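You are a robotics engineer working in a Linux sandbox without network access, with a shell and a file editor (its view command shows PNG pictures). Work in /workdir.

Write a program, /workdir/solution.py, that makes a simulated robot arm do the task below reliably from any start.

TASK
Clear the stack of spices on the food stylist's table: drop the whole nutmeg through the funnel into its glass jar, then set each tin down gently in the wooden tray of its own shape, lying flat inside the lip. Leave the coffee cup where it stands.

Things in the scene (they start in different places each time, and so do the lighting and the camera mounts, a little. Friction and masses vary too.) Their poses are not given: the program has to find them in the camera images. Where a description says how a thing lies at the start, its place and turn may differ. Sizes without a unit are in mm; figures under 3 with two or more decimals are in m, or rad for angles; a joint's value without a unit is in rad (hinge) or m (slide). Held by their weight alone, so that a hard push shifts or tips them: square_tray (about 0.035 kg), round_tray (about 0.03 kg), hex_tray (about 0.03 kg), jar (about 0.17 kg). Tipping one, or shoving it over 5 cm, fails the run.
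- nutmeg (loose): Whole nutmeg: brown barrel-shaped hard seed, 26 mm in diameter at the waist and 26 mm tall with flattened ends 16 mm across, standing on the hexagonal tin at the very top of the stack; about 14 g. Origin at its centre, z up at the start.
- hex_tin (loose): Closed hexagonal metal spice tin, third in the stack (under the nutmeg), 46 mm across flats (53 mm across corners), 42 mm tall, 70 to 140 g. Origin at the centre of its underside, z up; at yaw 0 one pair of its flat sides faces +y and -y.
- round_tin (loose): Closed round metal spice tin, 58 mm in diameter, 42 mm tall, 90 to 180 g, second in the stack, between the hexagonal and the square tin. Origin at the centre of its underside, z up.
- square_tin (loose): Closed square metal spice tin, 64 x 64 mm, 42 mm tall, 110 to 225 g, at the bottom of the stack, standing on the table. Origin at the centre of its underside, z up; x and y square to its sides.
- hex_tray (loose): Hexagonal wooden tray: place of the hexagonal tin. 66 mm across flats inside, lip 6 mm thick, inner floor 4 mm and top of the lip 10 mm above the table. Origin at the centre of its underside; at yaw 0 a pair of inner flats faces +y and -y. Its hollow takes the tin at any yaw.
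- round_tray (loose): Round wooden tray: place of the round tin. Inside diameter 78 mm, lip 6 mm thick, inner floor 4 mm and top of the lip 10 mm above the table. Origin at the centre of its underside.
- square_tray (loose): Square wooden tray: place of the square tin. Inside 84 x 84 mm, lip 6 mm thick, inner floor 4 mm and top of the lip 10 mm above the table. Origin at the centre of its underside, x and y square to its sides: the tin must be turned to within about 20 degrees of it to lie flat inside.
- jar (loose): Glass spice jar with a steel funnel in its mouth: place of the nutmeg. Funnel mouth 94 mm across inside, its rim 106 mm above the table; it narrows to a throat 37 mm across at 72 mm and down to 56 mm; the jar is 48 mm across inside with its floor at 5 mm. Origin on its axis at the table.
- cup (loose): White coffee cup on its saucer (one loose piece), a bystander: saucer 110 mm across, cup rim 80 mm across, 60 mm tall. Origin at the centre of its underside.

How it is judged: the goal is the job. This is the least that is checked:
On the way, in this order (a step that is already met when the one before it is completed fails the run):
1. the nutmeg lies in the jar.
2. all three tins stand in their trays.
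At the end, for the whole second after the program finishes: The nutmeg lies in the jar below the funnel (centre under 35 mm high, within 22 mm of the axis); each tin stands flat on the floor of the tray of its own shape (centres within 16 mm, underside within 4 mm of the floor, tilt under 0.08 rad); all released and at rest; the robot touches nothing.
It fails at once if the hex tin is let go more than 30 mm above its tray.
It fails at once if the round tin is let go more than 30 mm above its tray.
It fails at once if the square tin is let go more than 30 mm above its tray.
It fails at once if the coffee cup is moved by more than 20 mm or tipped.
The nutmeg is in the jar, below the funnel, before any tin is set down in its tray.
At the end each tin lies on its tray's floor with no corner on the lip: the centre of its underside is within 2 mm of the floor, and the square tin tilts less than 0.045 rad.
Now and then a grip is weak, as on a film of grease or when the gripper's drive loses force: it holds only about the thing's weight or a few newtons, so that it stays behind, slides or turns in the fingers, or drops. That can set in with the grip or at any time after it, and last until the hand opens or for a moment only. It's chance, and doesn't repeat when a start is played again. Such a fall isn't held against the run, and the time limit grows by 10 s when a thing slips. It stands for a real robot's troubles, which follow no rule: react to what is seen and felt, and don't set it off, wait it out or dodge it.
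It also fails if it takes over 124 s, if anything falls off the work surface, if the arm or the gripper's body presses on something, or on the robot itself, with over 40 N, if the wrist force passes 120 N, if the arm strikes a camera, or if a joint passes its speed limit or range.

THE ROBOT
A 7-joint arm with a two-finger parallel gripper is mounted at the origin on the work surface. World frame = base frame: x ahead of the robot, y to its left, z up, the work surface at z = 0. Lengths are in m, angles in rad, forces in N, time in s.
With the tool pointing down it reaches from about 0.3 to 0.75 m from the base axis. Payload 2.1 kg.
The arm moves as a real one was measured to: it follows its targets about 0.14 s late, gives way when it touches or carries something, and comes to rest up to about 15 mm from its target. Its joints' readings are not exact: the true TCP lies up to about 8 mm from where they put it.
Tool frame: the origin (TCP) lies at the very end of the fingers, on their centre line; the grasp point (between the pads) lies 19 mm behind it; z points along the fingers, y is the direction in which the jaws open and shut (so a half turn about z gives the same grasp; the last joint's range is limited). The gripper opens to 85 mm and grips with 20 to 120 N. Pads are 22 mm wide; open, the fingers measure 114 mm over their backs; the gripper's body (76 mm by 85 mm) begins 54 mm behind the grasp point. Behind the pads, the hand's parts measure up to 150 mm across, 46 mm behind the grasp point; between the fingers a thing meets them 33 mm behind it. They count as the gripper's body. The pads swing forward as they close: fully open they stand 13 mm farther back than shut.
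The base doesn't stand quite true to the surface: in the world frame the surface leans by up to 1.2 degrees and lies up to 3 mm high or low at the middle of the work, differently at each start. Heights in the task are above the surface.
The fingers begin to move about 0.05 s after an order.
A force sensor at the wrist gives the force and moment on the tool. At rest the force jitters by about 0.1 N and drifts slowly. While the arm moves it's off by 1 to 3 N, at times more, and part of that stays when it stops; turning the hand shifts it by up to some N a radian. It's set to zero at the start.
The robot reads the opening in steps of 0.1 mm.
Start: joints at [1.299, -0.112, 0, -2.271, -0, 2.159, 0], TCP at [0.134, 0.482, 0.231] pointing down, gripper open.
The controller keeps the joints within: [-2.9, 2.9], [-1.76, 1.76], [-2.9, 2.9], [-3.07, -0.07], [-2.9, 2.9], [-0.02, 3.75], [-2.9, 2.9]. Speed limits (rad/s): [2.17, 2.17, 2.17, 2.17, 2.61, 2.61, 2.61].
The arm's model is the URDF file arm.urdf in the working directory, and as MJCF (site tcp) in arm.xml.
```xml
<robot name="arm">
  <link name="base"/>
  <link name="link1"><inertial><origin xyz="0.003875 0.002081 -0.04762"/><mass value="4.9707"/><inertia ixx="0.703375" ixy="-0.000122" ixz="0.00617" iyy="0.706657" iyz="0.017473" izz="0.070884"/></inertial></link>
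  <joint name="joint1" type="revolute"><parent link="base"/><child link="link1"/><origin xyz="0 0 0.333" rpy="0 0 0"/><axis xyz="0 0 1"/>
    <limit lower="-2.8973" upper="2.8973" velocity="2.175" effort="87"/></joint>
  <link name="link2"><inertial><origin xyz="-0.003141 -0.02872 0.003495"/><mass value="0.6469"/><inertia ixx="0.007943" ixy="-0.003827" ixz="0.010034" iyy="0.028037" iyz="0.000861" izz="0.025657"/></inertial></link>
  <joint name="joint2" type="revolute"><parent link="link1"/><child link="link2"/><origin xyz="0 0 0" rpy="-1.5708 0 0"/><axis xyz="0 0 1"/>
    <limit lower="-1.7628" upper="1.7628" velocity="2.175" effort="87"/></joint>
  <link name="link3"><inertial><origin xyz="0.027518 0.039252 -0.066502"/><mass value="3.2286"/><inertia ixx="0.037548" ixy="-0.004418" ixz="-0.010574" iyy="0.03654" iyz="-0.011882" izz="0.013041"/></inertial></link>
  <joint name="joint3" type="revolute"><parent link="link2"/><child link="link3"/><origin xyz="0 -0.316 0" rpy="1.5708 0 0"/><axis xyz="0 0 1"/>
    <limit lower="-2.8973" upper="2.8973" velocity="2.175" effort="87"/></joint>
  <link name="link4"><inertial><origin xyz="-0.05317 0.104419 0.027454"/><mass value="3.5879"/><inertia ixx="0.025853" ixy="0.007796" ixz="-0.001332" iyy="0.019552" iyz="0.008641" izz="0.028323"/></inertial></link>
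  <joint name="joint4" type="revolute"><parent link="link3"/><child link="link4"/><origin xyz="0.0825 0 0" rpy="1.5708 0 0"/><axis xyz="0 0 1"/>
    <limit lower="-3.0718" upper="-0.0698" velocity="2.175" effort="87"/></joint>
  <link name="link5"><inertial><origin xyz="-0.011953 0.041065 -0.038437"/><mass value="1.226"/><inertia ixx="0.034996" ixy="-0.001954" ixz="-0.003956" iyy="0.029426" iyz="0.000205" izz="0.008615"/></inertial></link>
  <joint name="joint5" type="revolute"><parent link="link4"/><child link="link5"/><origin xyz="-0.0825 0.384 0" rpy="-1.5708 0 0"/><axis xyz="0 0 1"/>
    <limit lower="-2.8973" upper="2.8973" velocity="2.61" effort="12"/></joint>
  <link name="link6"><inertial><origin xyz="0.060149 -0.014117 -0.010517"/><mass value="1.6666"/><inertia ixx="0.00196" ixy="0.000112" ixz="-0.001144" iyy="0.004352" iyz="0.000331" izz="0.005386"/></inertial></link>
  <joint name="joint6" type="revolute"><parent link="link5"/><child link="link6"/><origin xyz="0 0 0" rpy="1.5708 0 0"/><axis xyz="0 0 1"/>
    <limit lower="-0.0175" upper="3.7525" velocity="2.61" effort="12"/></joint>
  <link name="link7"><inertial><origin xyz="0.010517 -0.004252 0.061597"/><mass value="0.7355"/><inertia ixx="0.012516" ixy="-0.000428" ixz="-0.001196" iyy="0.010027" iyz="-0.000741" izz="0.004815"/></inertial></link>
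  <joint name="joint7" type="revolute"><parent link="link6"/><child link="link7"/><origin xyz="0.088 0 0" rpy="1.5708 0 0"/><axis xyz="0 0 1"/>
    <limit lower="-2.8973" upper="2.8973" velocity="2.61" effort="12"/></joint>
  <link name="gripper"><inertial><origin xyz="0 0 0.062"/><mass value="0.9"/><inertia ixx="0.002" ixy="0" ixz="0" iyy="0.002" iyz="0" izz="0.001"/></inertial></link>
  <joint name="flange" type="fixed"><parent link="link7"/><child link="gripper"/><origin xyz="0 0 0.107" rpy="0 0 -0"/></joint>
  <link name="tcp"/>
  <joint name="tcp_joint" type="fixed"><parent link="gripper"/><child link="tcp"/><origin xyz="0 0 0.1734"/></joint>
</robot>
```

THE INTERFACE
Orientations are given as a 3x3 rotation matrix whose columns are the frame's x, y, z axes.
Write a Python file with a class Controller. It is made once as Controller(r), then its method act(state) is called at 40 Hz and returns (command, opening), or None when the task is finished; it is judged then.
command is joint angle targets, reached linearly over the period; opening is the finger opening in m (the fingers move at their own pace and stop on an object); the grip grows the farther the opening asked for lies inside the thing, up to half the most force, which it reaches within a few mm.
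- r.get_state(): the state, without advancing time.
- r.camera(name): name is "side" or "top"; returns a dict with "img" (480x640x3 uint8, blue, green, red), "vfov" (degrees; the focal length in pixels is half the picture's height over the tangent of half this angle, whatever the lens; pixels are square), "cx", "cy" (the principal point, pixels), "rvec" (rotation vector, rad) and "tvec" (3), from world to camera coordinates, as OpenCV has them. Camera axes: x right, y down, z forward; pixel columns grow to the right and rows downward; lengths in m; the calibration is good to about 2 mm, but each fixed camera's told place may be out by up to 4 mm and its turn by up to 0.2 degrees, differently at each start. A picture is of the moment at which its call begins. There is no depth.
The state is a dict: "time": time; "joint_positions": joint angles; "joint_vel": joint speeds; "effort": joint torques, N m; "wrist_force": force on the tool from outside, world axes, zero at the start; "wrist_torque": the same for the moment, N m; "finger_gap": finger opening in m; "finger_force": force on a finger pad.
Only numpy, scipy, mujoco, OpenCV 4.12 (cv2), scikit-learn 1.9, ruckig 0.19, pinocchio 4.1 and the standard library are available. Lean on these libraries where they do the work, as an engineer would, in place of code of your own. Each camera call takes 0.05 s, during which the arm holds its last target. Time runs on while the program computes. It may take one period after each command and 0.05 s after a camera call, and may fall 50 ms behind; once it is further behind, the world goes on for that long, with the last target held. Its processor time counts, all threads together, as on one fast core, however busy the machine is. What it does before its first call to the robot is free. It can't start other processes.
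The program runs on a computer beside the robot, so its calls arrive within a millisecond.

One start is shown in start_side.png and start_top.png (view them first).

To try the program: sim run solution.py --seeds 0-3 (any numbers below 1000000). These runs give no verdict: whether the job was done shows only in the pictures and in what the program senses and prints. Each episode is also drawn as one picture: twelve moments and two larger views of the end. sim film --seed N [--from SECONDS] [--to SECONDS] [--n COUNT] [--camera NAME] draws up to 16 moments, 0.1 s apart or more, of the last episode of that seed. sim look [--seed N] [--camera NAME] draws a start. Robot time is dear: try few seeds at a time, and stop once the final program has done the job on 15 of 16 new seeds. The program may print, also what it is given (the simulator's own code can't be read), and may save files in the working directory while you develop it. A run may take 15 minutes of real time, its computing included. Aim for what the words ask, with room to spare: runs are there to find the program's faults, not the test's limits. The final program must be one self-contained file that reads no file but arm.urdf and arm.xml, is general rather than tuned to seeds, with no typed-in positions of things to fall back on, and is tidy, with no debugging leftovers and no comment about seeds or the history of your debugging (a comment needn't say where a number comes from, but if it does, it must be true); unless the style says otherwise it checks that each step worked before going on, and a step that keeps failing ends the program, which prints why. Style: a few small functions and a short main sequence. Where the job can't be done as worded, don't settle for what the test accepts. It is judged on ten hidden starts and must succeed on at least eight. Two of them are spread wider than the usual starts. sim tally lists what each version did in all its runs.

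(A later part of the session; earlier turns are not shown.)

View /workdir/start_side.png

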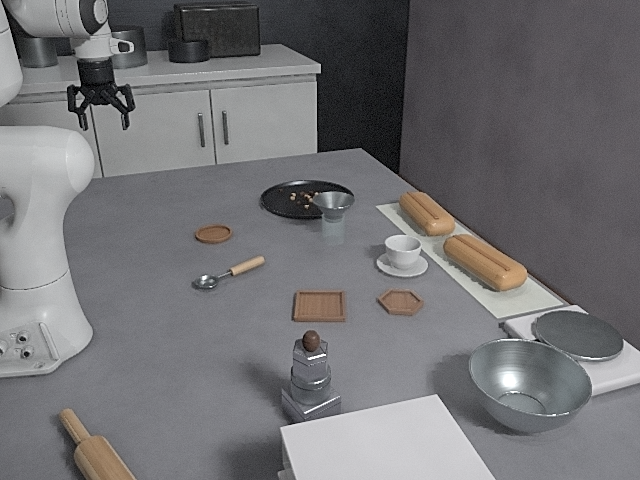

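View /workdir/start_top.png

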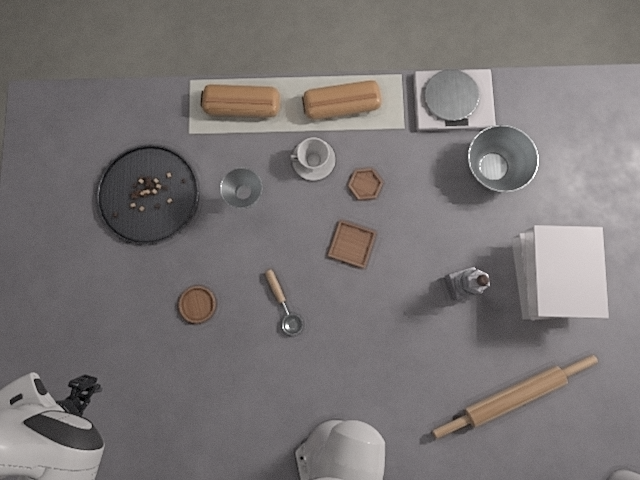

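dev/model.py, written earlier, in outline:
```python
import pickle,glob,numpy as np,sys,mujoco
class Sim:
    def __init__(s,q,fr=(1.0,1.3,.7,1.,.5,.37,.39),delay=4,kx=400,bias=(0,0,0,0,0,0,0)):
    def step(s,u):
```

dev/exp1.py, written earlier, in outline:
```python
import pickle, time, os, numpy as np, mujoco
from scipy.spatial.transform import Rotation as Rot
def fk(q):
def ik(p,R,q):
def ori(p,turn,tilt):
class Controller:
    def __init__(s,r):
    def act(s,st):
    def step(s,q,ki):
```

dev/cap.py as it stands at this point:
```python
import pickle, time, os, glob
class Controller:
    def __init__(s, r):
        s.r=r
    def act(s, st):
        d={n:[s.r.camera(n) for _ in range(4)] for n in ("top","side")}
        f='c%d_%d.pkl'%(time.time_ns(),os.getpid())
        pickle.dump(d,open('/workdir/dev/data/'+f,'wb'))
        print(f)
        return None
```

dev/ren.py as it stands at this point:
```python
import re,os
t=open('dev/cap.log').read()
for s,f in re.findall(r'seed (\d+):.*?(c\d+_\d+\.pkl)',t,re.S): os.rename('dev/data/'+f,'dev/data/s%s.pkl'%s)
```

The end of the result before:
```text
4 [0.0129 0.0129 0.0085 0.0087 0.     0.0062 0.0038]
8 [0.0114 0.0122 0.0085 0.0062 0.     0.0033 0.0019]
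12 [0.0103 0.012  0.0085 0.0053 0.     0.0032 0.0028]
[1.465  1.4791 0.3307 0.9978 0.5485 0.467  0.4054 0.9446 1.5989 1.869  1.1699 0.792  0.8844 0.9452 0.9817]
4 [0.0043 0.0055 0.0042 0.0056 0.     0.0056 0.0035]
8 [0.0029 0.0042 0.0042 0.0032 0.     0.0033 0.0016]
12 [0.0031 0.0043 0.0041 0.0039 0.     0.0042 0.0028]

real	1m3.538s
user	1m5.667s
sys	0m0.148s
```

```bash
cd /workdir; cat > dev/m3.py <<'E'
import sys;sys.path.insert(0,'dev')
from model import *
from exp1 import fk,ik,ori
import itertools
q0=np.array([1.299,-.112,0,-2.271,0,2.159,0])
path=[];marks=[]
q=q0;p0=fk(q)[0];tu0=0
for p,tu,T in [((.5,-.2,.2),1,2),((.5,-.2,.14),1,1),((.5,-.2,.2),1,.7),((.65,.1,.2),.3,1.6),((.65,.1,.04),.3,1.4),((.65,.1,.2),.3,1),((.4,.2,.2),0,1.5),((.4,.2,.03),0,1.4)]:
    p=np.array(p);n=int(T*40)
    for t in np.arange(1,n+1)/n:
        s=t**3*(10-15*t+6*t*t);pp=p0+(p-p0)*s;q=ik(pp,ori(pp,tu0+(tu-tu0)*s,0),q);path.append(q)
    path+=[q]*20;marks.append(len(path)-1);p0,tu0=p,tu
def run(kp,kd,ki,ff,delay=8,L=6):
    S=Sim(q0,fr=[1.4,1.45,.5,1,.55,.46,.4],delay=delay,bias=[.5,.8,.15,-.2,0,0,0]);q,v=q0,q0*0;I=q0*0;H=[q0]*(L+2);E=[];V=[]
    for r in path:
        H.append(r);ex=H[-L-1];vx=(H[-L]-H[-L-2])/.05;e=ex-q
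        I=np.clip(I+ki*.025*np.clip(e,-.004,.004),-.03,.03)
        q,v=S.step(r+kp*e+kd*(vx-v)+I+ff*np.array([.012,.014,.006,.016,.01,.01,.014])*np.tanh((r-H[-2])/.025/.03))
        E.append(fk(q)[0]-fk(H[-L])[0]);V.append(abs(v).max())
    E=np.linalg.norm(E,axis=1)*1e3
    print(kp,kd,ki,ff,delay,'end',E[marks].round(1),'desc',E[marks[3]:marks[4]].max().round(1),'max',E.max().round(1),'v',np.array(V)[marks].max().round(3))
for a in [(0,0,0,0),(0,0,0,1),(1,0,4,0),(2,.1,8,0),(2,.1,8,1),(3,.15,10,0),(3,.15,10,1),(3,.15,20,0),(3,.15,20,.6),(4,.2,20,0),(4,.2,20,.6),(4,.1,20,.6),(3,.1,10,.6),(3,.05,10,.6),(5,.2,20,.6)]:
    run(*a);run(*a,delay=14)
E
time python dev/m3.py
```

```text
0 0 0 0 8 end [4.6 2.2 4.6 3.1 2.7 1.6 4.4 5.6] desc 7.3 max 24.9 v 0.001
0 0 0 0 14 end [4.6 2.2 4.6 3.1 2.7 1.6 4.4 5.6] desc 10.1 max 28.9 v 0.001
0 0 0 1 8 end [6.3 6.3 3.6 3.5 5.5 2.1 3.1 5.2] desc 14.7 max 22.4 v 0.0
0 0 0 1 14 end [6.3 6.3 3.6 3.5 5.5 2.1 3.1 5.2] desc 12.6 max 24.4 v 0.0
1 0 4 0 8 end [2.6 0.8 1.2 2.9 0.6 2.4 0.8 2.1] desc 5.8 max 16.7 v 0.012
1 0 4 0 14 end [1.7 1.  0.8 2.5 2.2 2.9 0.4 1.1] desc 7.5 max 19.2 v 0.013
2 0.1 8 0 8 end [0.8 0.5 1.4 1.6 0.1 0.8 0.5 0.4] desc 4.0 max 10.5 v 0.006
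2 0.1 8 0 14 end [0.7 0.7 1.8 2.  0.5 1.1 0.5 0.6] desc 5.0 max 12.8 v 0.007
2 0.1 8 1 8 end [1.6 1.6 2.6 1.8 1.7 2.6 1.  1. ] desc 3.1 max 8.7 v 0.011
2 0.1 8 1 14 end [1.3 1.2 2.3 2.2 1.5 1.9 1.3 1.7] desc 3.9 max 10.4 v 0.011
3 0.15 10 0 8 end [0.7 0.4 0.8 1.1 0.1 0.7 0.3 0.2] desc 3.0 max 8.2 v 0.002
3 0.15 10 0 14 end [ 117.9  926.6  373.2 1155.   824.7  612.5  491.2  632.1] desc 1465.2 max 1526.5 v 352.273
3 0.15 10 1 8 end [1.1 0.9 1.4 1.2 1.5 1.7 0.7 1.1] desc 2.8 max 6.5 v 0.011
3 0.15 10 1 14 end [  11.7  485.7  324.9  795.9 1345.   744.9  736.5  851.7] desc 1466.3 max 1596.4 v 276.642
3 0.15 20 0 8 end [0.2 0.5 0.4 0.6 0.3 0.3 0.2 0.1] desc 3.3 max 8.0 v 0.009
3 0.15 20 0 14 end [ 126.1  620.   418.   940.2 1165.3  942.3  635.3  897.5] desc 1534.6 max 1573.7 v 277.268
3 0.15 20 0.6 8 end [0.2 0.3 0.4 0.4 0.1 0.5 0.2 0.3] desc 3.0 max 6.9 v 0.008
3 0.15 20 0.6 14 end [  17.2  853.6  962.8  645.1  670.7 1396.6  837.9  589.6] desc 1523.8 max 1714.6 v 324.615
4 0.2 20 0 8 end [471.9 259.3 517.6 429.5 837.3 652.1 966.9 759.7] desc 1416.8 max 1589.0 v 783.965
4 0.2 20 0 14 end [ 526.   932.7 1175.4 1396.9  966.9  988.5  478.4  898.4] desc 1563.5 max 1588.9 v 478.941
4 0.2 20 0.6 8 end [662.6 793.7 290.5 566.2 519.1 686.4 662.9 493.5] desc 1550.4 max 1622.7 v 854.23
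4 0.2 20 0.6 14 end [1054.5  525.3  476.1  207.9  770.6  805.   309.5  609.7] desc 1472.7 max 1563.2 v 437.042
4 0.1 20 0.6 8 end [0.5 0.4 0.4 1.4 0.5 0.5 0.2 0.4] desc 2.2 max 6.7 v 0.061
4 0.1 20 0.6 14 end [123.  378.2 918.1 812.7 930.  749.4 689.1 856.6] desc 1554.7 max 1554.7 v 186.761
3 0.1 10 0.6 8 end [1.  0.5 0.6 1.1 0.6 0.9 0.6 0.2] desc 1.4 max 7.7 v 0.008
3 0.1 10 0.6 14 end [0.5 1.  1.3 1.3 0.9 1.3 0.5 0.7] desc 3.1 max 9.1 v 0.033
3 0.05 10 0.6 8 end [1.2 0.5 0.9 1.3 0.5 1.8 0.6 0.2] desc 1.3 max 7.8 v 0.007
3 0.05 10 0.6 14 end [  8.    7.    8.5  37.4 135.2 398.1 688.7 495.7] desc 120.7 max 1201.7 v 83.86
5 0.2 20 0.6 8 end [ 520.8  540.8 1174.6 1110.7  264.3 1332.8  601.2  252.6] desc 1539.7 max 1610.2 v 986.01
5 0.2 20 0.6 14 end [ 544.6 1070.2  430.6 1153.5 1305.6  555.9  213.6  519.1] desc 1593.7 max 1650.8 v 260.98

real	0m13.212s
user	0m13.675s
sys	0m0.084s
```

```bash
cd /workdir; cat > dev/arm_part.py <<'E'
from collections import deque

import cv2
import mujoco
import numpy as np
import ruckig
from scipy.spatial.transform import Rotation

DT = 0.025


def rot(axes, *angles):
    return Rotation.from_euler(axes, angles if len(axes) > 1 else angles[0]).as_matrix()


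def hand_pose(point, yaw=None, tilt=0.0):
    """Hand coordinates: azimuth, radius, height, turn from the azimuth, outward tilt."""
    azimuth = np.arctan2(point[1], point[0])
    return np.array([azimuth, np.hypot(*point[:2]), point[2], 0 if yaw is None else yaw - azimuth, tilt])


class Arm:
    """Hand motion. Methods that take time are generators of (command, opening)."""
    SPEED = np.array([1.3, 0.35, 0.3, 1.6, 1.0])
    JOINTS = [0, 1, 3, 4, 5, 6]  # joint 3 stays at zero: the arm works in one vertical plane
    LAG = 6  # periods by which the joints trail their targets

    def __init__(self):
        self.model = mujoco.MjModel.from_xml_path("arm.xml")
        self.data = mujoco.MjData(self.model)
        self.otg, self.inp, self.out = ruckig.Ruckig(5, DT), ruckig.InputParameter(5), ruckig.OutputParameter(5)
        self.inp.max_acceleration, self.inp.max_jerk = 3 * self.SPEED, 20 * self.SPEED
        self.inp.synchronization = ruckig.Synchronization.Phase
        self.state, self.opening, self.trim = None, 0.085, np.zeros(7)

    def fk(self, q=None):
        self.data.qpos[:] = self.state["joint_positions"] if q is None else q
        mujoco.mj_kinematics(self.model, self.data)
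        return self.data.site_xpos[0].copy(), self.data.site_xmat[0].reshape(3, 3).copy()

    def ik(self, pose, q):
        azimuth, radius, z, turn, tilt = pose
        point = np.array([radius * np.cos(azimuth), radius * np.sin(azimuth), z])
        axes = rot("ZYZ", azimuth, -tilt, turn) * [1, -1, -1]
        q, jac = q.copy(), np.zeros((6, 7))
        q[2] = 0
        for _ in range(3):
            p, r = self.fk(q)
            mujoco.mj_comPos(self.model, self.data)
            mujoco.mj_jacSite(self.model, self.data, jac[:3], jac[3:], 0)
            error = np.r_[point - p, Rotation.from_matrix(axes @ r.T).as_rotvec()]
            j = jac[:, self.JOINTS]
            q[self.JOINTS] += np.linalg.solve(j.T @ j + 1e-4 * np.eye(6), j.T @ error)
        return np.clip(q, self.model.jnt_range[:, 0] + 0.08, self.model.jnt_range[:, 1] - 0.08)

    def halt(self):
        """Make the measured pose of the downward hand the target."""
        point, axes = self.fk()
        pose = hand_pose(point, np.arctan2(axes[1, 0], axes[0, 0]))
        pose[3] = (pose[3] + np.pi) % (2 * np.pi) - np.pi
        self.inp.current_position = self.inp.target_position = pose
        self.inp.current_velocity = self.inp.current_acceleration = np.zeros(5)
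        self.inp.max_velocity = self.SPEED
        self.past = deque([self.state["joint_positions"]] * (self.LAG + 2), self.LAG + 2)

    def step(self):
        """One period along the trajectory, with a PID term against joint friction and sag."""
        self.arrived = self.otg.update(self.inp, self.out) != ruckig.Result.Working
        self.out.pass_to_input(self.inp)
        self.past.append(self.ik(self.out.new_position, self.past[-1]))
        error = self.past[1] - self.state["joint_positions"]
        rate = (self.past[2] - self.past[0]) / (2 * DT) - self.state["joint_vel"]
        self.trim = np.clip(self.trim + 12 * DT * np.clip(error, -0.004, 0.004), -0.04, 0.04)
        return self.past[-1] + np.clip(2 * error + 0.06 * rate, -0.1, 0.1) + self.trim, self.opening

    def wait(self, seconds):
        for _ in range(round(seconds / DT)):
            yield self.step()

    def move(self, pose, speed=1.0):
        self.inp.target_position, self.inp.max_velocity = pose, speed * self.SPEED
        yield self.step()
        while not self.arrived:
            yield self.step()
E
cat dev/arm_part.py > dev/exp2.py; cat >> dev/exp2.py <<'E'
import pickle,time
class Controller:
    def __init__(s,r):
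        s.r=r; s.a=Arm(); s.g=s.run()
    def act(s,st):
        s.a.state=st
        return next(s.g,None)
    def run(s):
        a=s.a; a.halt(); cam=lambda k:{n:[s.r.camera(n) for _ in range(k)] for n in('top','side')}
        D=cam(3); D['shots']=[]; a.opening=0
        for p in [(.35,.64,.24,0,1.),(0,.66,.24,0,1.),(-.35,.64,.24,0,1.)]:
            yield from a.move(np.array(p)); es=[]
            for i in range(4):
                yield from a.wait(.15); es.append((1e3*(a.fk()[0]-a.fk(a.past[-1])[0])).round(1))
            print(*es,a.state['joint_positions'].round(2),a.state['time'])
            D['shots'].append((a.fk(),cam(1)))
        f='c%d_0.pkl'%time.time_ns();print(f)
        pickle.dump(D,open('/workdir/dev/data/'+f,'wb'))
E
sim run dev/exp2.py --seeds 0-2 | tee dev/cap.log; sed -i "s#dev/data/s%s#dev/data/k%s#" dev/ren.py; python dev/ren.py
cat > dev/a3.py <<'E'
import pickle,glob,numpy as np,cv2,sys
rows=[]
for s in range(3):
  shots=pickle.load(open(f'dev/data/k{s}.pkl','rb'))['shots'];r=[]
  for n in('top','side'):
    for (p,R),c in shots:
        c=c[n][0];f=240/np.tan(np.radians(c['vfov']/2))
        x=cv2.Rodrigues(c['rvec'])[0]@p+c['tvec'];uv=x[:2]/x[2]*f+[c['cx'],c['cy']];u0=uv.astype(int)
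        im=cv2.resize(np.pad(c['img'],((32,32),(32,32),(0,0)))[u0[1]:u0[1]+64,u0[0]:u0[0]+64],None,fx=5,fy=5,interpolation=cv2.INTER_CUBIC)
        cv2.circle(im,tuple(((uv-u0+32.5)*5).astype(int)),3,(0,0,255),-1);r.append(im)
  rows+= [np.hstack(r)]
cv2.imwrite('dev/z.png',np.vstack(rows))
E
python dev/a3.py
```

View /workdir/dev/z.png

```text
seed 0: ran (6.75 s)
  peaks (forces smoothed over 0.04 s; joint_speed as a share of its limit): {'wrist_N': 4.02, 'joint_speed': 0.67}
  printed:
    [ 0.5  1.1 -0. ] [0.8 1.6 0.5] [0.8 1.5 0.6] [0.9 1.1 0.9] [ 0.35  0.14  0.   -2.58  0.    3.68  0.  ] 2.4
    [-0.1  1.5  1.9] [-0.1  3.   1.7] [-0.1  1.9  0.5] [-0.2  1.1 -0. ] [-0.    0.18  0.   -2.52 -0.    3.67  0.  ] 3.875
    [ 0.8  1.7 -1.7] [ 1.1  2.4 -1.6] [ 0.7  1.  -0.8] [0.5 0.4 0.1] [-0.35  0.14  0.   -2.58 -0.    3.67 -0.  ] 5.35
    c1799217786016941817_0.pkl
seed 1: ran (6.75 s)
  peaks (forces smoothed over 0.04 s; joint_speed as a share of its limit): {'wrist_N': 4.02, 'joint_speed': 0.67}
  printed:
    [ 0.5  1.1 -0. ] [0.8 1.6 0.5] [0.8 1.5 0.5] [0.9 1.  0.8] [ 0.35  0.14  0.   -2.58 -0.    3.68  0.  ] 2.4
    [-0.1  1.5  1.9] [-0.1  2.9  1.8] [-0.2  1.9  0.6] [-0.2  1.  -0. ] [-0.    0.18  0.   -2.52 -0.    3.67  0.  ] 3.875
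    [ 0.9  1.7 -1.7] [ 1.2  2.4 -1.7] [ 0.7  1.  -1. ] [ 0.6  0.4 -0.1] [-0.35  0.14  0.   -2.58 -0.    3.67 -0.  ] 5.35
    c1799217786173368140_0.pkl
seed 2: ran (6.75 s)
  peaks (forces smoothed over 0.04 s; joint_speed as a share of its limit): {'wrist_N': 4.03, 'joint_speed': 0.66}
  printed:
    [ 0.5  1.1 -0.1] [0.8 1.6 0.5] [0.8 1.6 0.6] [0.9 1.1 0.8] [ 0.35  0.14  0.   -2.58  0.    3.68  0.  ] 2.4
    [-0.1  1.5  1.8] [-0.1  2.9  1.7] [-0.2  1.8  0.5] [-0.2  0.9 -0.1] [-0.    0.18  0.   -2.52 -0.    3.67 -0.  ] 3.875
    [ 1.   1.7 -1.6] [ 1.2  2.5 -1.6] [ 0.8  1.1 -0.9] [0.6 0.3 0. ] [-0.35  0.14  0.   -2.58 -0.    3.67  0.  ] 5.35
    c1799217785947060785_0.pkl
seed 0 drawn, picture: /workdir/pics/film_38_0.png
seed 1 drawn, picture: /workdir/pics/film_38_1.png
seed 2 drawn, picture: /workdir/pics/film_38_2.png
3 run
```

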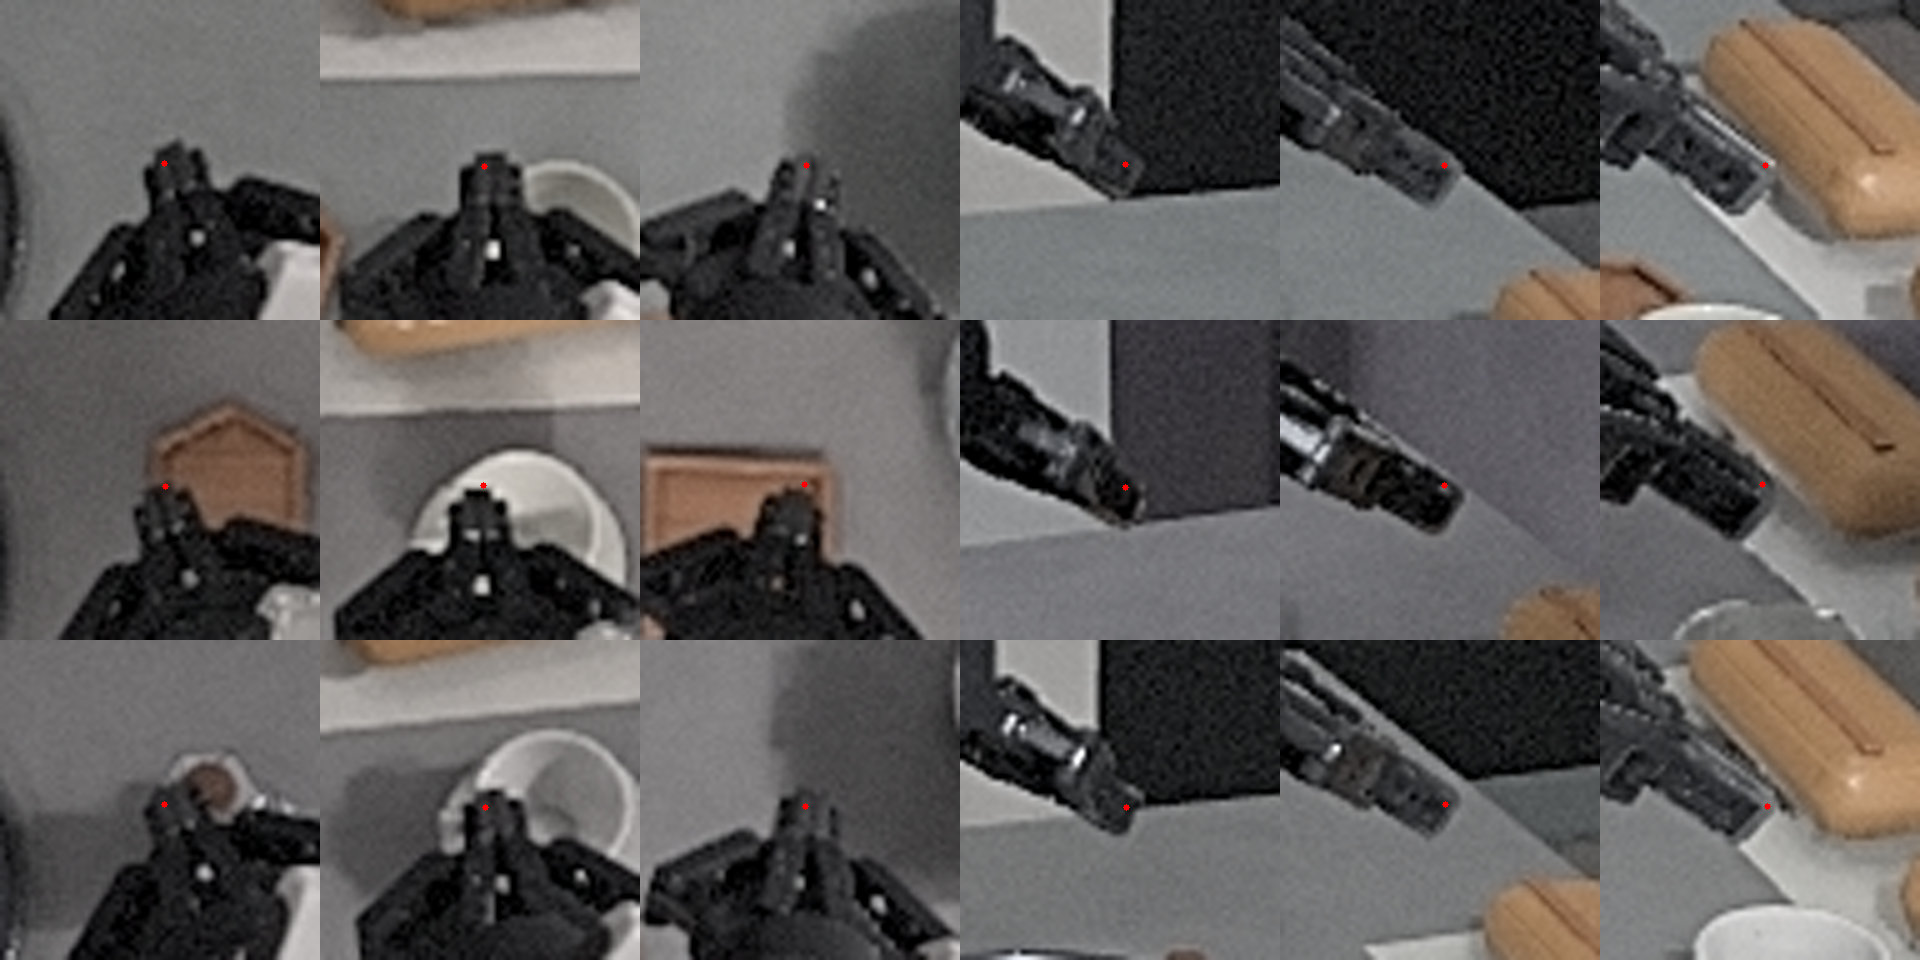

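```bash
cd /workdir; sed -i 's/\[(.35,.64,.24,0,1.),(0,.66,.24,0,1.),(-.35,.64,.24,0,1.)\]/[(.25,.57,.21,0,.85),(-.05,.58,.21,0,.85),(-.35,.57,.21,0,.85)]/; s/range(4):/range(2):/' dev/exp2.py
sim run dev/exp2.py --seeds 0-13 > dev/cap.log; head -8 dev/cap.log; python dev/ren.py; sed -i 's/range(3)/range(6)/' dev/a3.py; python dev/a3.py
```

View /workdir/dev/z.png

```text
seed 0: ran (5.6 s)
  peaks (forces smoothed over 0.04 s; joint_speed as a share of its limit): {'wrist_N': 3.97, 'joint_speed': 0.69}
  printed:
    [-0.2  1.  -0.2] [-0.2  1.4  0.4] [ 0.25 -0.02  0.01 -2.76 -0.    3.6   0.  ] 1.95
    [ 0.8 -0.   2.7] [0.8 1.8 2.1] [-0.05 -0.    0.01 -2.73  0.    3.58 -0.  ] 3.075
    [ 0.3  0.5 -1.5] [ 0.6  1.8 -1.6] [-0.35 -0.02  0.01 -2.76  0.    3.6  -0.  ] 4.2
    c1799217825182499795_0.pkl
seed 1: ran (5.6 s)
```

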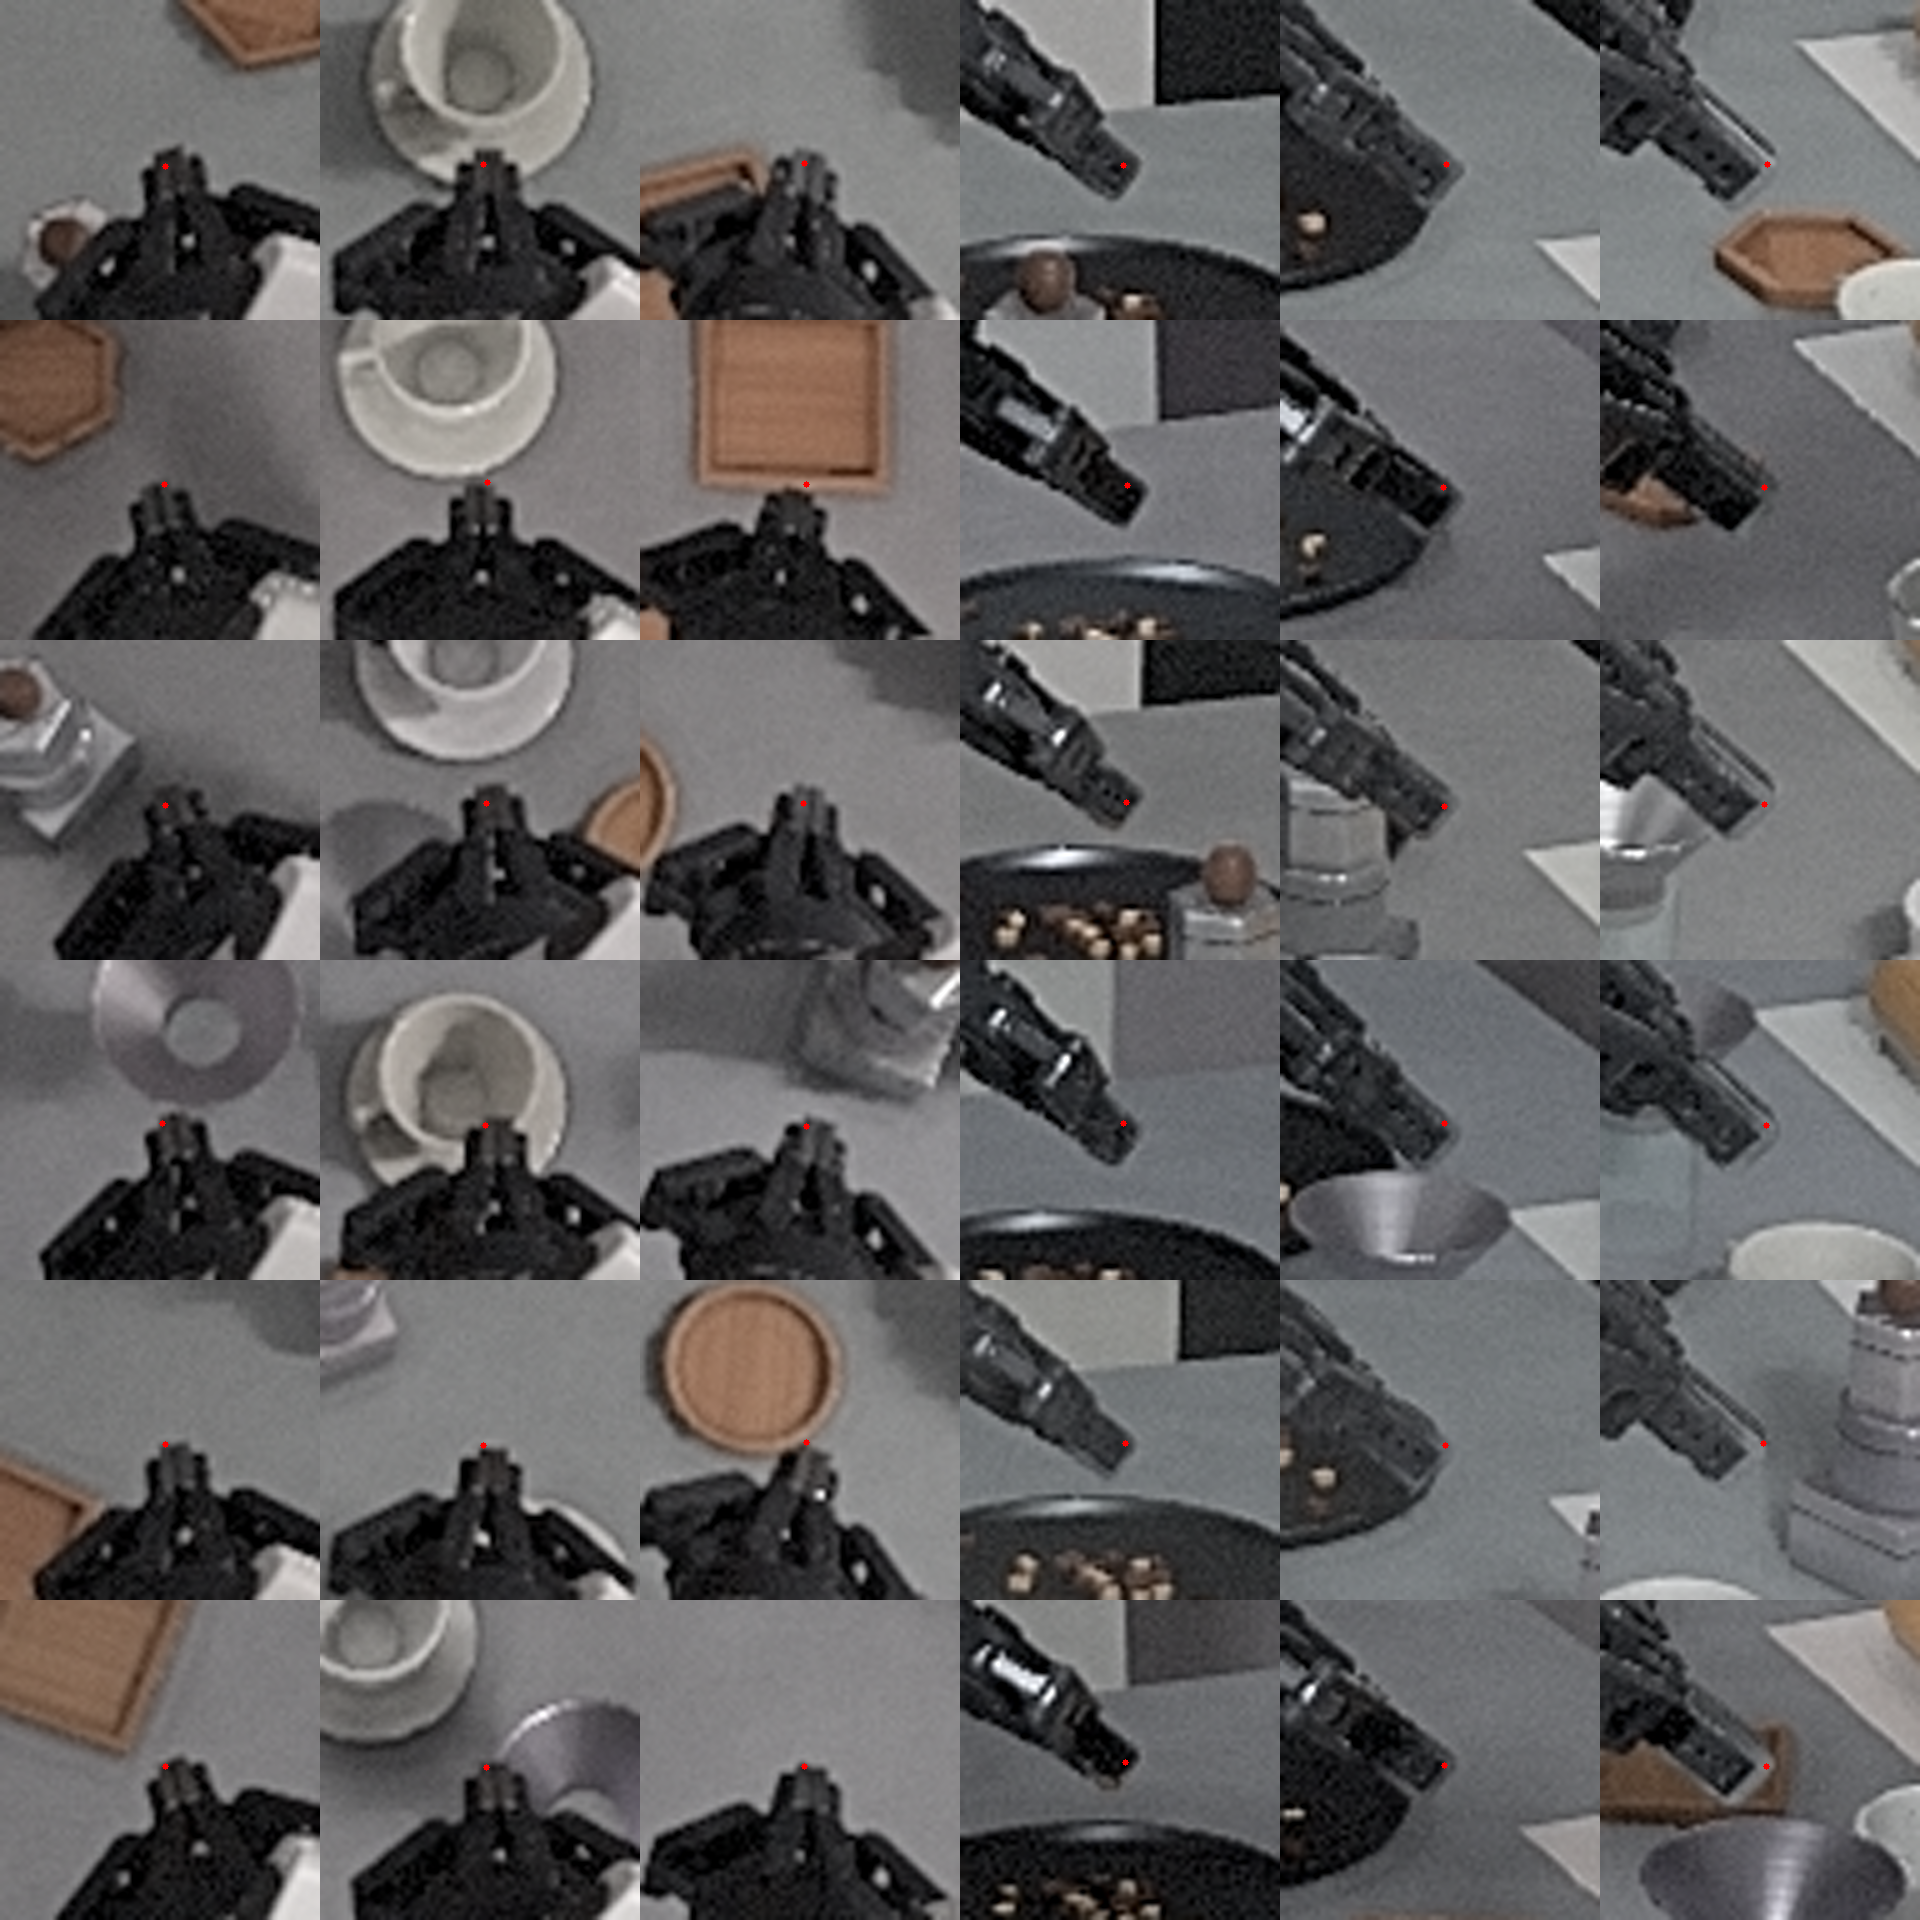

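```bash
cd /workdir; cat > dev/vis_part.py <<'E'


class View:
    """A camera picture, reduced to oriented edges and brownness."""

    def __init__(self, shots, shift=(0, 0)):
        shot = shots[0]
        self.image = np.mean([s["img"] for s in shots], 0, dtype="f4")
        focal = self.image.shape[0] / 2 / np.tan(np.radians(shot["vfov"] / 2))
        lens = np.array([[focal, 0, shot["cx"] + shift[0]], [0, focal, shot["cy"] + shift[1]], [0, 0, 1]])
        turn = cv2.Rodrigues(shot["rvec"])[0]
        self.matrix, self.eye = lens @ turn, -turn.T @ shot["tvec"]
        blue, green, red = cv2.split(self.image)
        self.brown = np.clip(((red - blue) / (red + blue + 30) - 0.04) / 0.1, 0, 1)
        self.edges = edge_field(green, 3.0)
        self.wood_edges = edge_field(red - blue, 5.0)

    def project(self, points):
        h = (points - self.eye) @ self.matrix.T
        return h[..., :2] / h[..., 2:]


def edge_field(image, contrast):
    """Edge strength (0 to 1) times the cosine and sine of twice the gradient's angle."""
    image = cv2.GaussianBlur(image, (0, 0), 0.6)
    gx, gy = (cv2.Sobel(image, cv2.CV_32F, *d, scale=1 / 8) for d in ((1, 0), (0, 1)))
    size = np.hypot(gx, gy) + 1e-6
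    return np.dstack([gx * gx - gy * gy, 2 * gx * gy]) / (size * (size + contrast))[..., None]


def sample(image, u, v):
    return cv2.remap(image, u.astype("f4"), v.astype("f4"), cv2.INTER_LINEAR)


def polygon(sides, width):
    """Corners of a regular polygon with a pair of flats facing +y and -y."""
    angles = np.pi / 2 + (np.arange(sides) + 0.5) * 2 * np.pi / sides
    return np.c_[np.cos(angles), np.sin(angles)] * width / 2 / np.cos(np.pi / sides)


def prism(corners, levels, step=0.006):
    """Wireframe rows of (point, tangent, normals of the two faces that meet there).

    There is an outline at each level, the first at the bottom and the last on top.
    """
    up, rows = np.array([0, 0, 1.0]), []
    corners = np.c_[corners, np.zeros(len(corners))]
    sides = np.roll(corners, -1, 0) - corners
    normals = np.cross(sides, up)
    for i, (corner, side) in enumerate(zip(corners, sides)):
        lines = [(corner + z * up, side, up if z == levels[-1] else -up if z == levels[0] else normals[i])
                 for z in levels]
        if len(corners) < ROUND:
            lines.append((corner + levels[0] * up, (levels[-1] - levels[0]) * up, normals[i - 1]))
        for start, along, other in lines:
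            n = max(1, round(np.linalg.norm(along) / step))
            rows += [(start + along * (k + 0.5) / n, along, normals[i], other) for k in range(n)]
    return np.array(rows)


def ring(width, z, sides=None):
    return prism(polygon(sides or ROUND, width), [z])


def edge_score(view, wire, origins, axes=np.eye(3), wood=False):
    """For each origin, how well the wireframe's visible edges lie along the picture's (-1 to 1)."""
    points, tangents, face_a, face_b = (wire @ axes.T).transpose(1, 0, 2)
    centres = (origins - view.eye) @ view.matrix.T
    x, y, w = (centres.T[:, :, None] + (points @ view.matrix.T).T[:, None]).astype("f4")
    tx, ty, tw = (tangents @ view.matrix.T).T.astype("f4")
    u, v = x / w, y / w
    du, dv = tx - u * tw, ty - v * tw
    field = sample(view.wood_edges if wood else view.edges, u, v)
    match = (field[..., 0] * (dv * dv - du * du) - field[..., 1] * 2 * du * dv) / (du * du + dv * dv + 1e-9)
    sight = view.eye - origins
    seen = (sight @ face_a.T > 0) | (sight @ face_b.T > 0)
    return (match * seen).sum(1) / seen.sum(1)


def grid(centre, spans, step):
    """Points around a centre, out to the span along each axis."""
    ticks = [step * np.arange(-round(s / step), round(s / step) + 1) for s in spans]
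    return np.stack(np.meshgrid(*ticks, indexing="ij"), -1).reshape(-1, len(spans)) + centre


ROUND = 24
TIPS = np.vstack([prism(polygon(4, 1) * [0.022, 0.015], [-0.036, 0], 0.002),
                  prism(polygon(4, 1) * [0.014, 0.026], [-0.036, -0.006], 0.004)])


def find_shift(shots):
    """Pixel shift that puts the shut fingertips where the joint readings have them."""
    total, shifts = 0, grid(0, [9, 9], 0.25)
    for view, (point, axes) in shots:
        depth = view.matrix[2] @ (point - view.eye)
        moves = np.c_[shifts, 0 * shifts[:, 0]] @ np.linalg.inv(view.matrix).T * depth
        total = total + edge_score(view, TIPS, point + moves, axes) / len(shots)
    return shifts[total.argmax()], total.max()
E
cat > dev/t1.py <<'E'
exec(open('dev/arm_part.py').read()+open('dev/vis_part.py').read())
import pickle,time
def draw(view,wire,o,axes,im,u0,k,col=(0,0,255)):
    p,t,a,b=(wire@axes.T).transpose(1,0,2);s=view.eye-o;seen=(a@s>0)|(b@s>0)
    for uv in view.project(p[seen]+o): cv2.circle(im,tuple(((uv-u0+.5)*k).astype(int)),1,col,-1)
def crop(view,o,h=24,k=6):
    u0=view.project(o).astype(int)-h
    return cv2.resize(np.pad(view.image.astype('u1'),((99,99),(99,99),(0,0)))[u0[1]+99:u0[1]+99+2*h,u0[0]+99:u0[0]+99+2*h],None,fx=k,fy=k,interpolation=cv2.INTER_CUBIC),u0
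if __name__=='__main__':
  rows=[]
  for s in range(14):
    D=pickle.load(open(f'dev/data/k{s}.pkl','rb'));r=[]
    for n in('top','side'):
        sh=[(View(c[n]),pr) for pr,c in D['shots']];t=time.time()
        f,sc=find_shift(sh);t=time.time()-t
        print(s,n,f,round(sc,2),[(*find_shift([x])[0].tolist(),round(float(find_shift([x])[1]),2)) for x in sh],round(t,2))
        for (p,R),c in D['shots']:
            v=View(c[n],f);im,u0=crop(v,p);draw(v,TIPS,p,R,im,u0,6);r.append(im)
    rows.append(np.hstack(r))
  cv2.imwrite('dev/z.png',np.vstack(rows[:6]))
E
python dev/t1.py
```

View /workdir/dev/z.png

```text
0 top [1.5 1. ] 0.19 [(2.0, 0.25, 0.19), (1.5, 0.75, 0.25), (2.0, 3.0, 0.21)] 0.42
0 side [-1.5   3.25] 0.43 [(-0.75, 2.75, 0.52), (-1.5, 3.75, 0.47), (-2.75, 2.5, 0.44)] 0.21
1 top [-1.    4.25] 0.17 [(-0.75, 3.75, 0.24), (-1.0, 4.25, 0.25), (-3.25, 4.5, 0.17)] 0.24
1 side [-0.5  4.5] 0.42 [(0.0, 4.0, 0.52), (-0.25, 5.0, 0.47), (-2.25, 3.5, 0.42)] 0.21
2 top [1.   0.75] 0.21 [(1.0, -0.25, 0.19), (1.75, 0.75, 0.3), (-0.5, 0.0, 0.28)] 0.18
2 side [-2.    1.25] 0.41 [(-0.5, 1.75, 0.49), (-1.75, 1.5, 0.41), (-2.5, 1.0, 0.44)] 0.2
3 top [2.5 2.5] 0.22 [(2.5, 2.0, 0.22), (2.5, 2.0, 0.27), (-0.75, 3.0, 0.21)] 0.21
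3 side [-1.5   4.25] 0.39 [(-0.25, 4.5, 0.47), (-1.75, 4.5, 0.46), (7.5, -3.25, 0.33)] 0.22
4 top [1.5 5. ] 0.2 [(2.5, 3.25, 0.24), (1.5, 4.25, 0.27), (2.0, 6.75, 0.22)] 0.25
4 side [-3.    3.25] 0.36 [(-2.25, 2.5, 0.48), (-2.75, 3.25, 0.35), (-3.75, 2.75, 0.37)] 0.23
5 top [1.5 3. ] 0.21 [(2.0, 2.5, 0.27), (1.75, 3.0, 0.26), (0.0, 3.5, 0.24)] 0.21
5 side [-1.5  2. ] 0.37 [(-1.25, 1.5, 0.45), (-1.5, 2.25, 0.43), (-4.25, 0.75, 0.36)] 0.22
6 top [0.25 3.25] 0.19 [(1.5, 3.5, 0.25), (-1.5, 3.0, 0.22), (0.0, 3.0, 0.22)] 0.23
6 side [-1.75  2.  ] 0.36 [(-1.25, 2.0, 0.45), (-2.75, 2.75, 0.41), (-2.5, 2.0, 0.33)] 0.21
7 top [2. 4.] 0.2 [(2.25, 3.25, 0.27), (1.75, 4.0, 0.26), (-2.25, 3.25, 0.22)] 0.19
7 side [-3.75  2.25] 0.39 [(-3.0, 2.25, 0.46), (-4.75, 1.75, 0.43), (-4.75, 2.25, 0.35)] 0.2
8 top [2.5  3.25] 0.22 [(2.5, 2.0, 0.28), (2.25, 3.0, 0.27), (3.5, 5.0, 0.24)] 0.22
8 side [-1.25  4.75] 0.39 [(-1.5, 3.5, 0.5), (-0.75, 5.5, 0.44), (-2.5, 4.75, 0.34)] 0.22
9 top [0.5 0.5] 0.22 [(0.25, 0.0, 0.25), (0.75, 0.75, 0.28), (-1.0, 0.25, 0.28)] 0.19
9 side [-4.5   2.75] 0.4 [(-3.25, 2.5, 0.45), (-3.5, 3.5, 0.49), (-5.0, 2.75, 0.4)] 0.16
10 top [4.75 6.  ] 0.16 [(3.25, 1.75, 0.21), (2.0, 2.75, 0.2), (-2.5, 5.75, 0.21)] 0.2
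10 side [-2.75  0.75] 0.31 [(-2.0, 0.25, 0.44), (-2.5, 0.75, 0.3), (-4.75, 0.0, 0.31)] 0.16
11 top [1. 5.] 0.2 [(1.5, 4.5, 0.24), (-1.25, 5.5, 0.27), (-0.5, 4.75, 0.26)] 0.17
11 side [-1.75  0.75] 0.41 [(-1.0, 1.0, 0.49), (-1.5, 0.75, 0.39), (-2.75, 0.0, 0.38)] 0.16
12 top [0.75 2.25] 0.2 [(1.0, 1.75, 0.27), (0.75, 2.5, 0.25), (-1.25, 2.75, 0.19)] 0.18
12 side [-5.75  1.75] 0.37 [(-4.0, 2.5, 0.49), (-5.0, 2.5, 0.42), (-6.25, 1.5, 0.29)] 0.15
13 top [1.  1.5] 0.22 [(1.5, 0.75, 0.28), (1.0, 1.75, 0.28), (-0.75, 2.0, 0.23)] 0.19
13 side [-3.25  2.25] 0.41 [(-1.5, 2.0, 0.53), (-2.75, 3.0, 0.46), (-4.0, 2.0, 0.38)] 0.17
```

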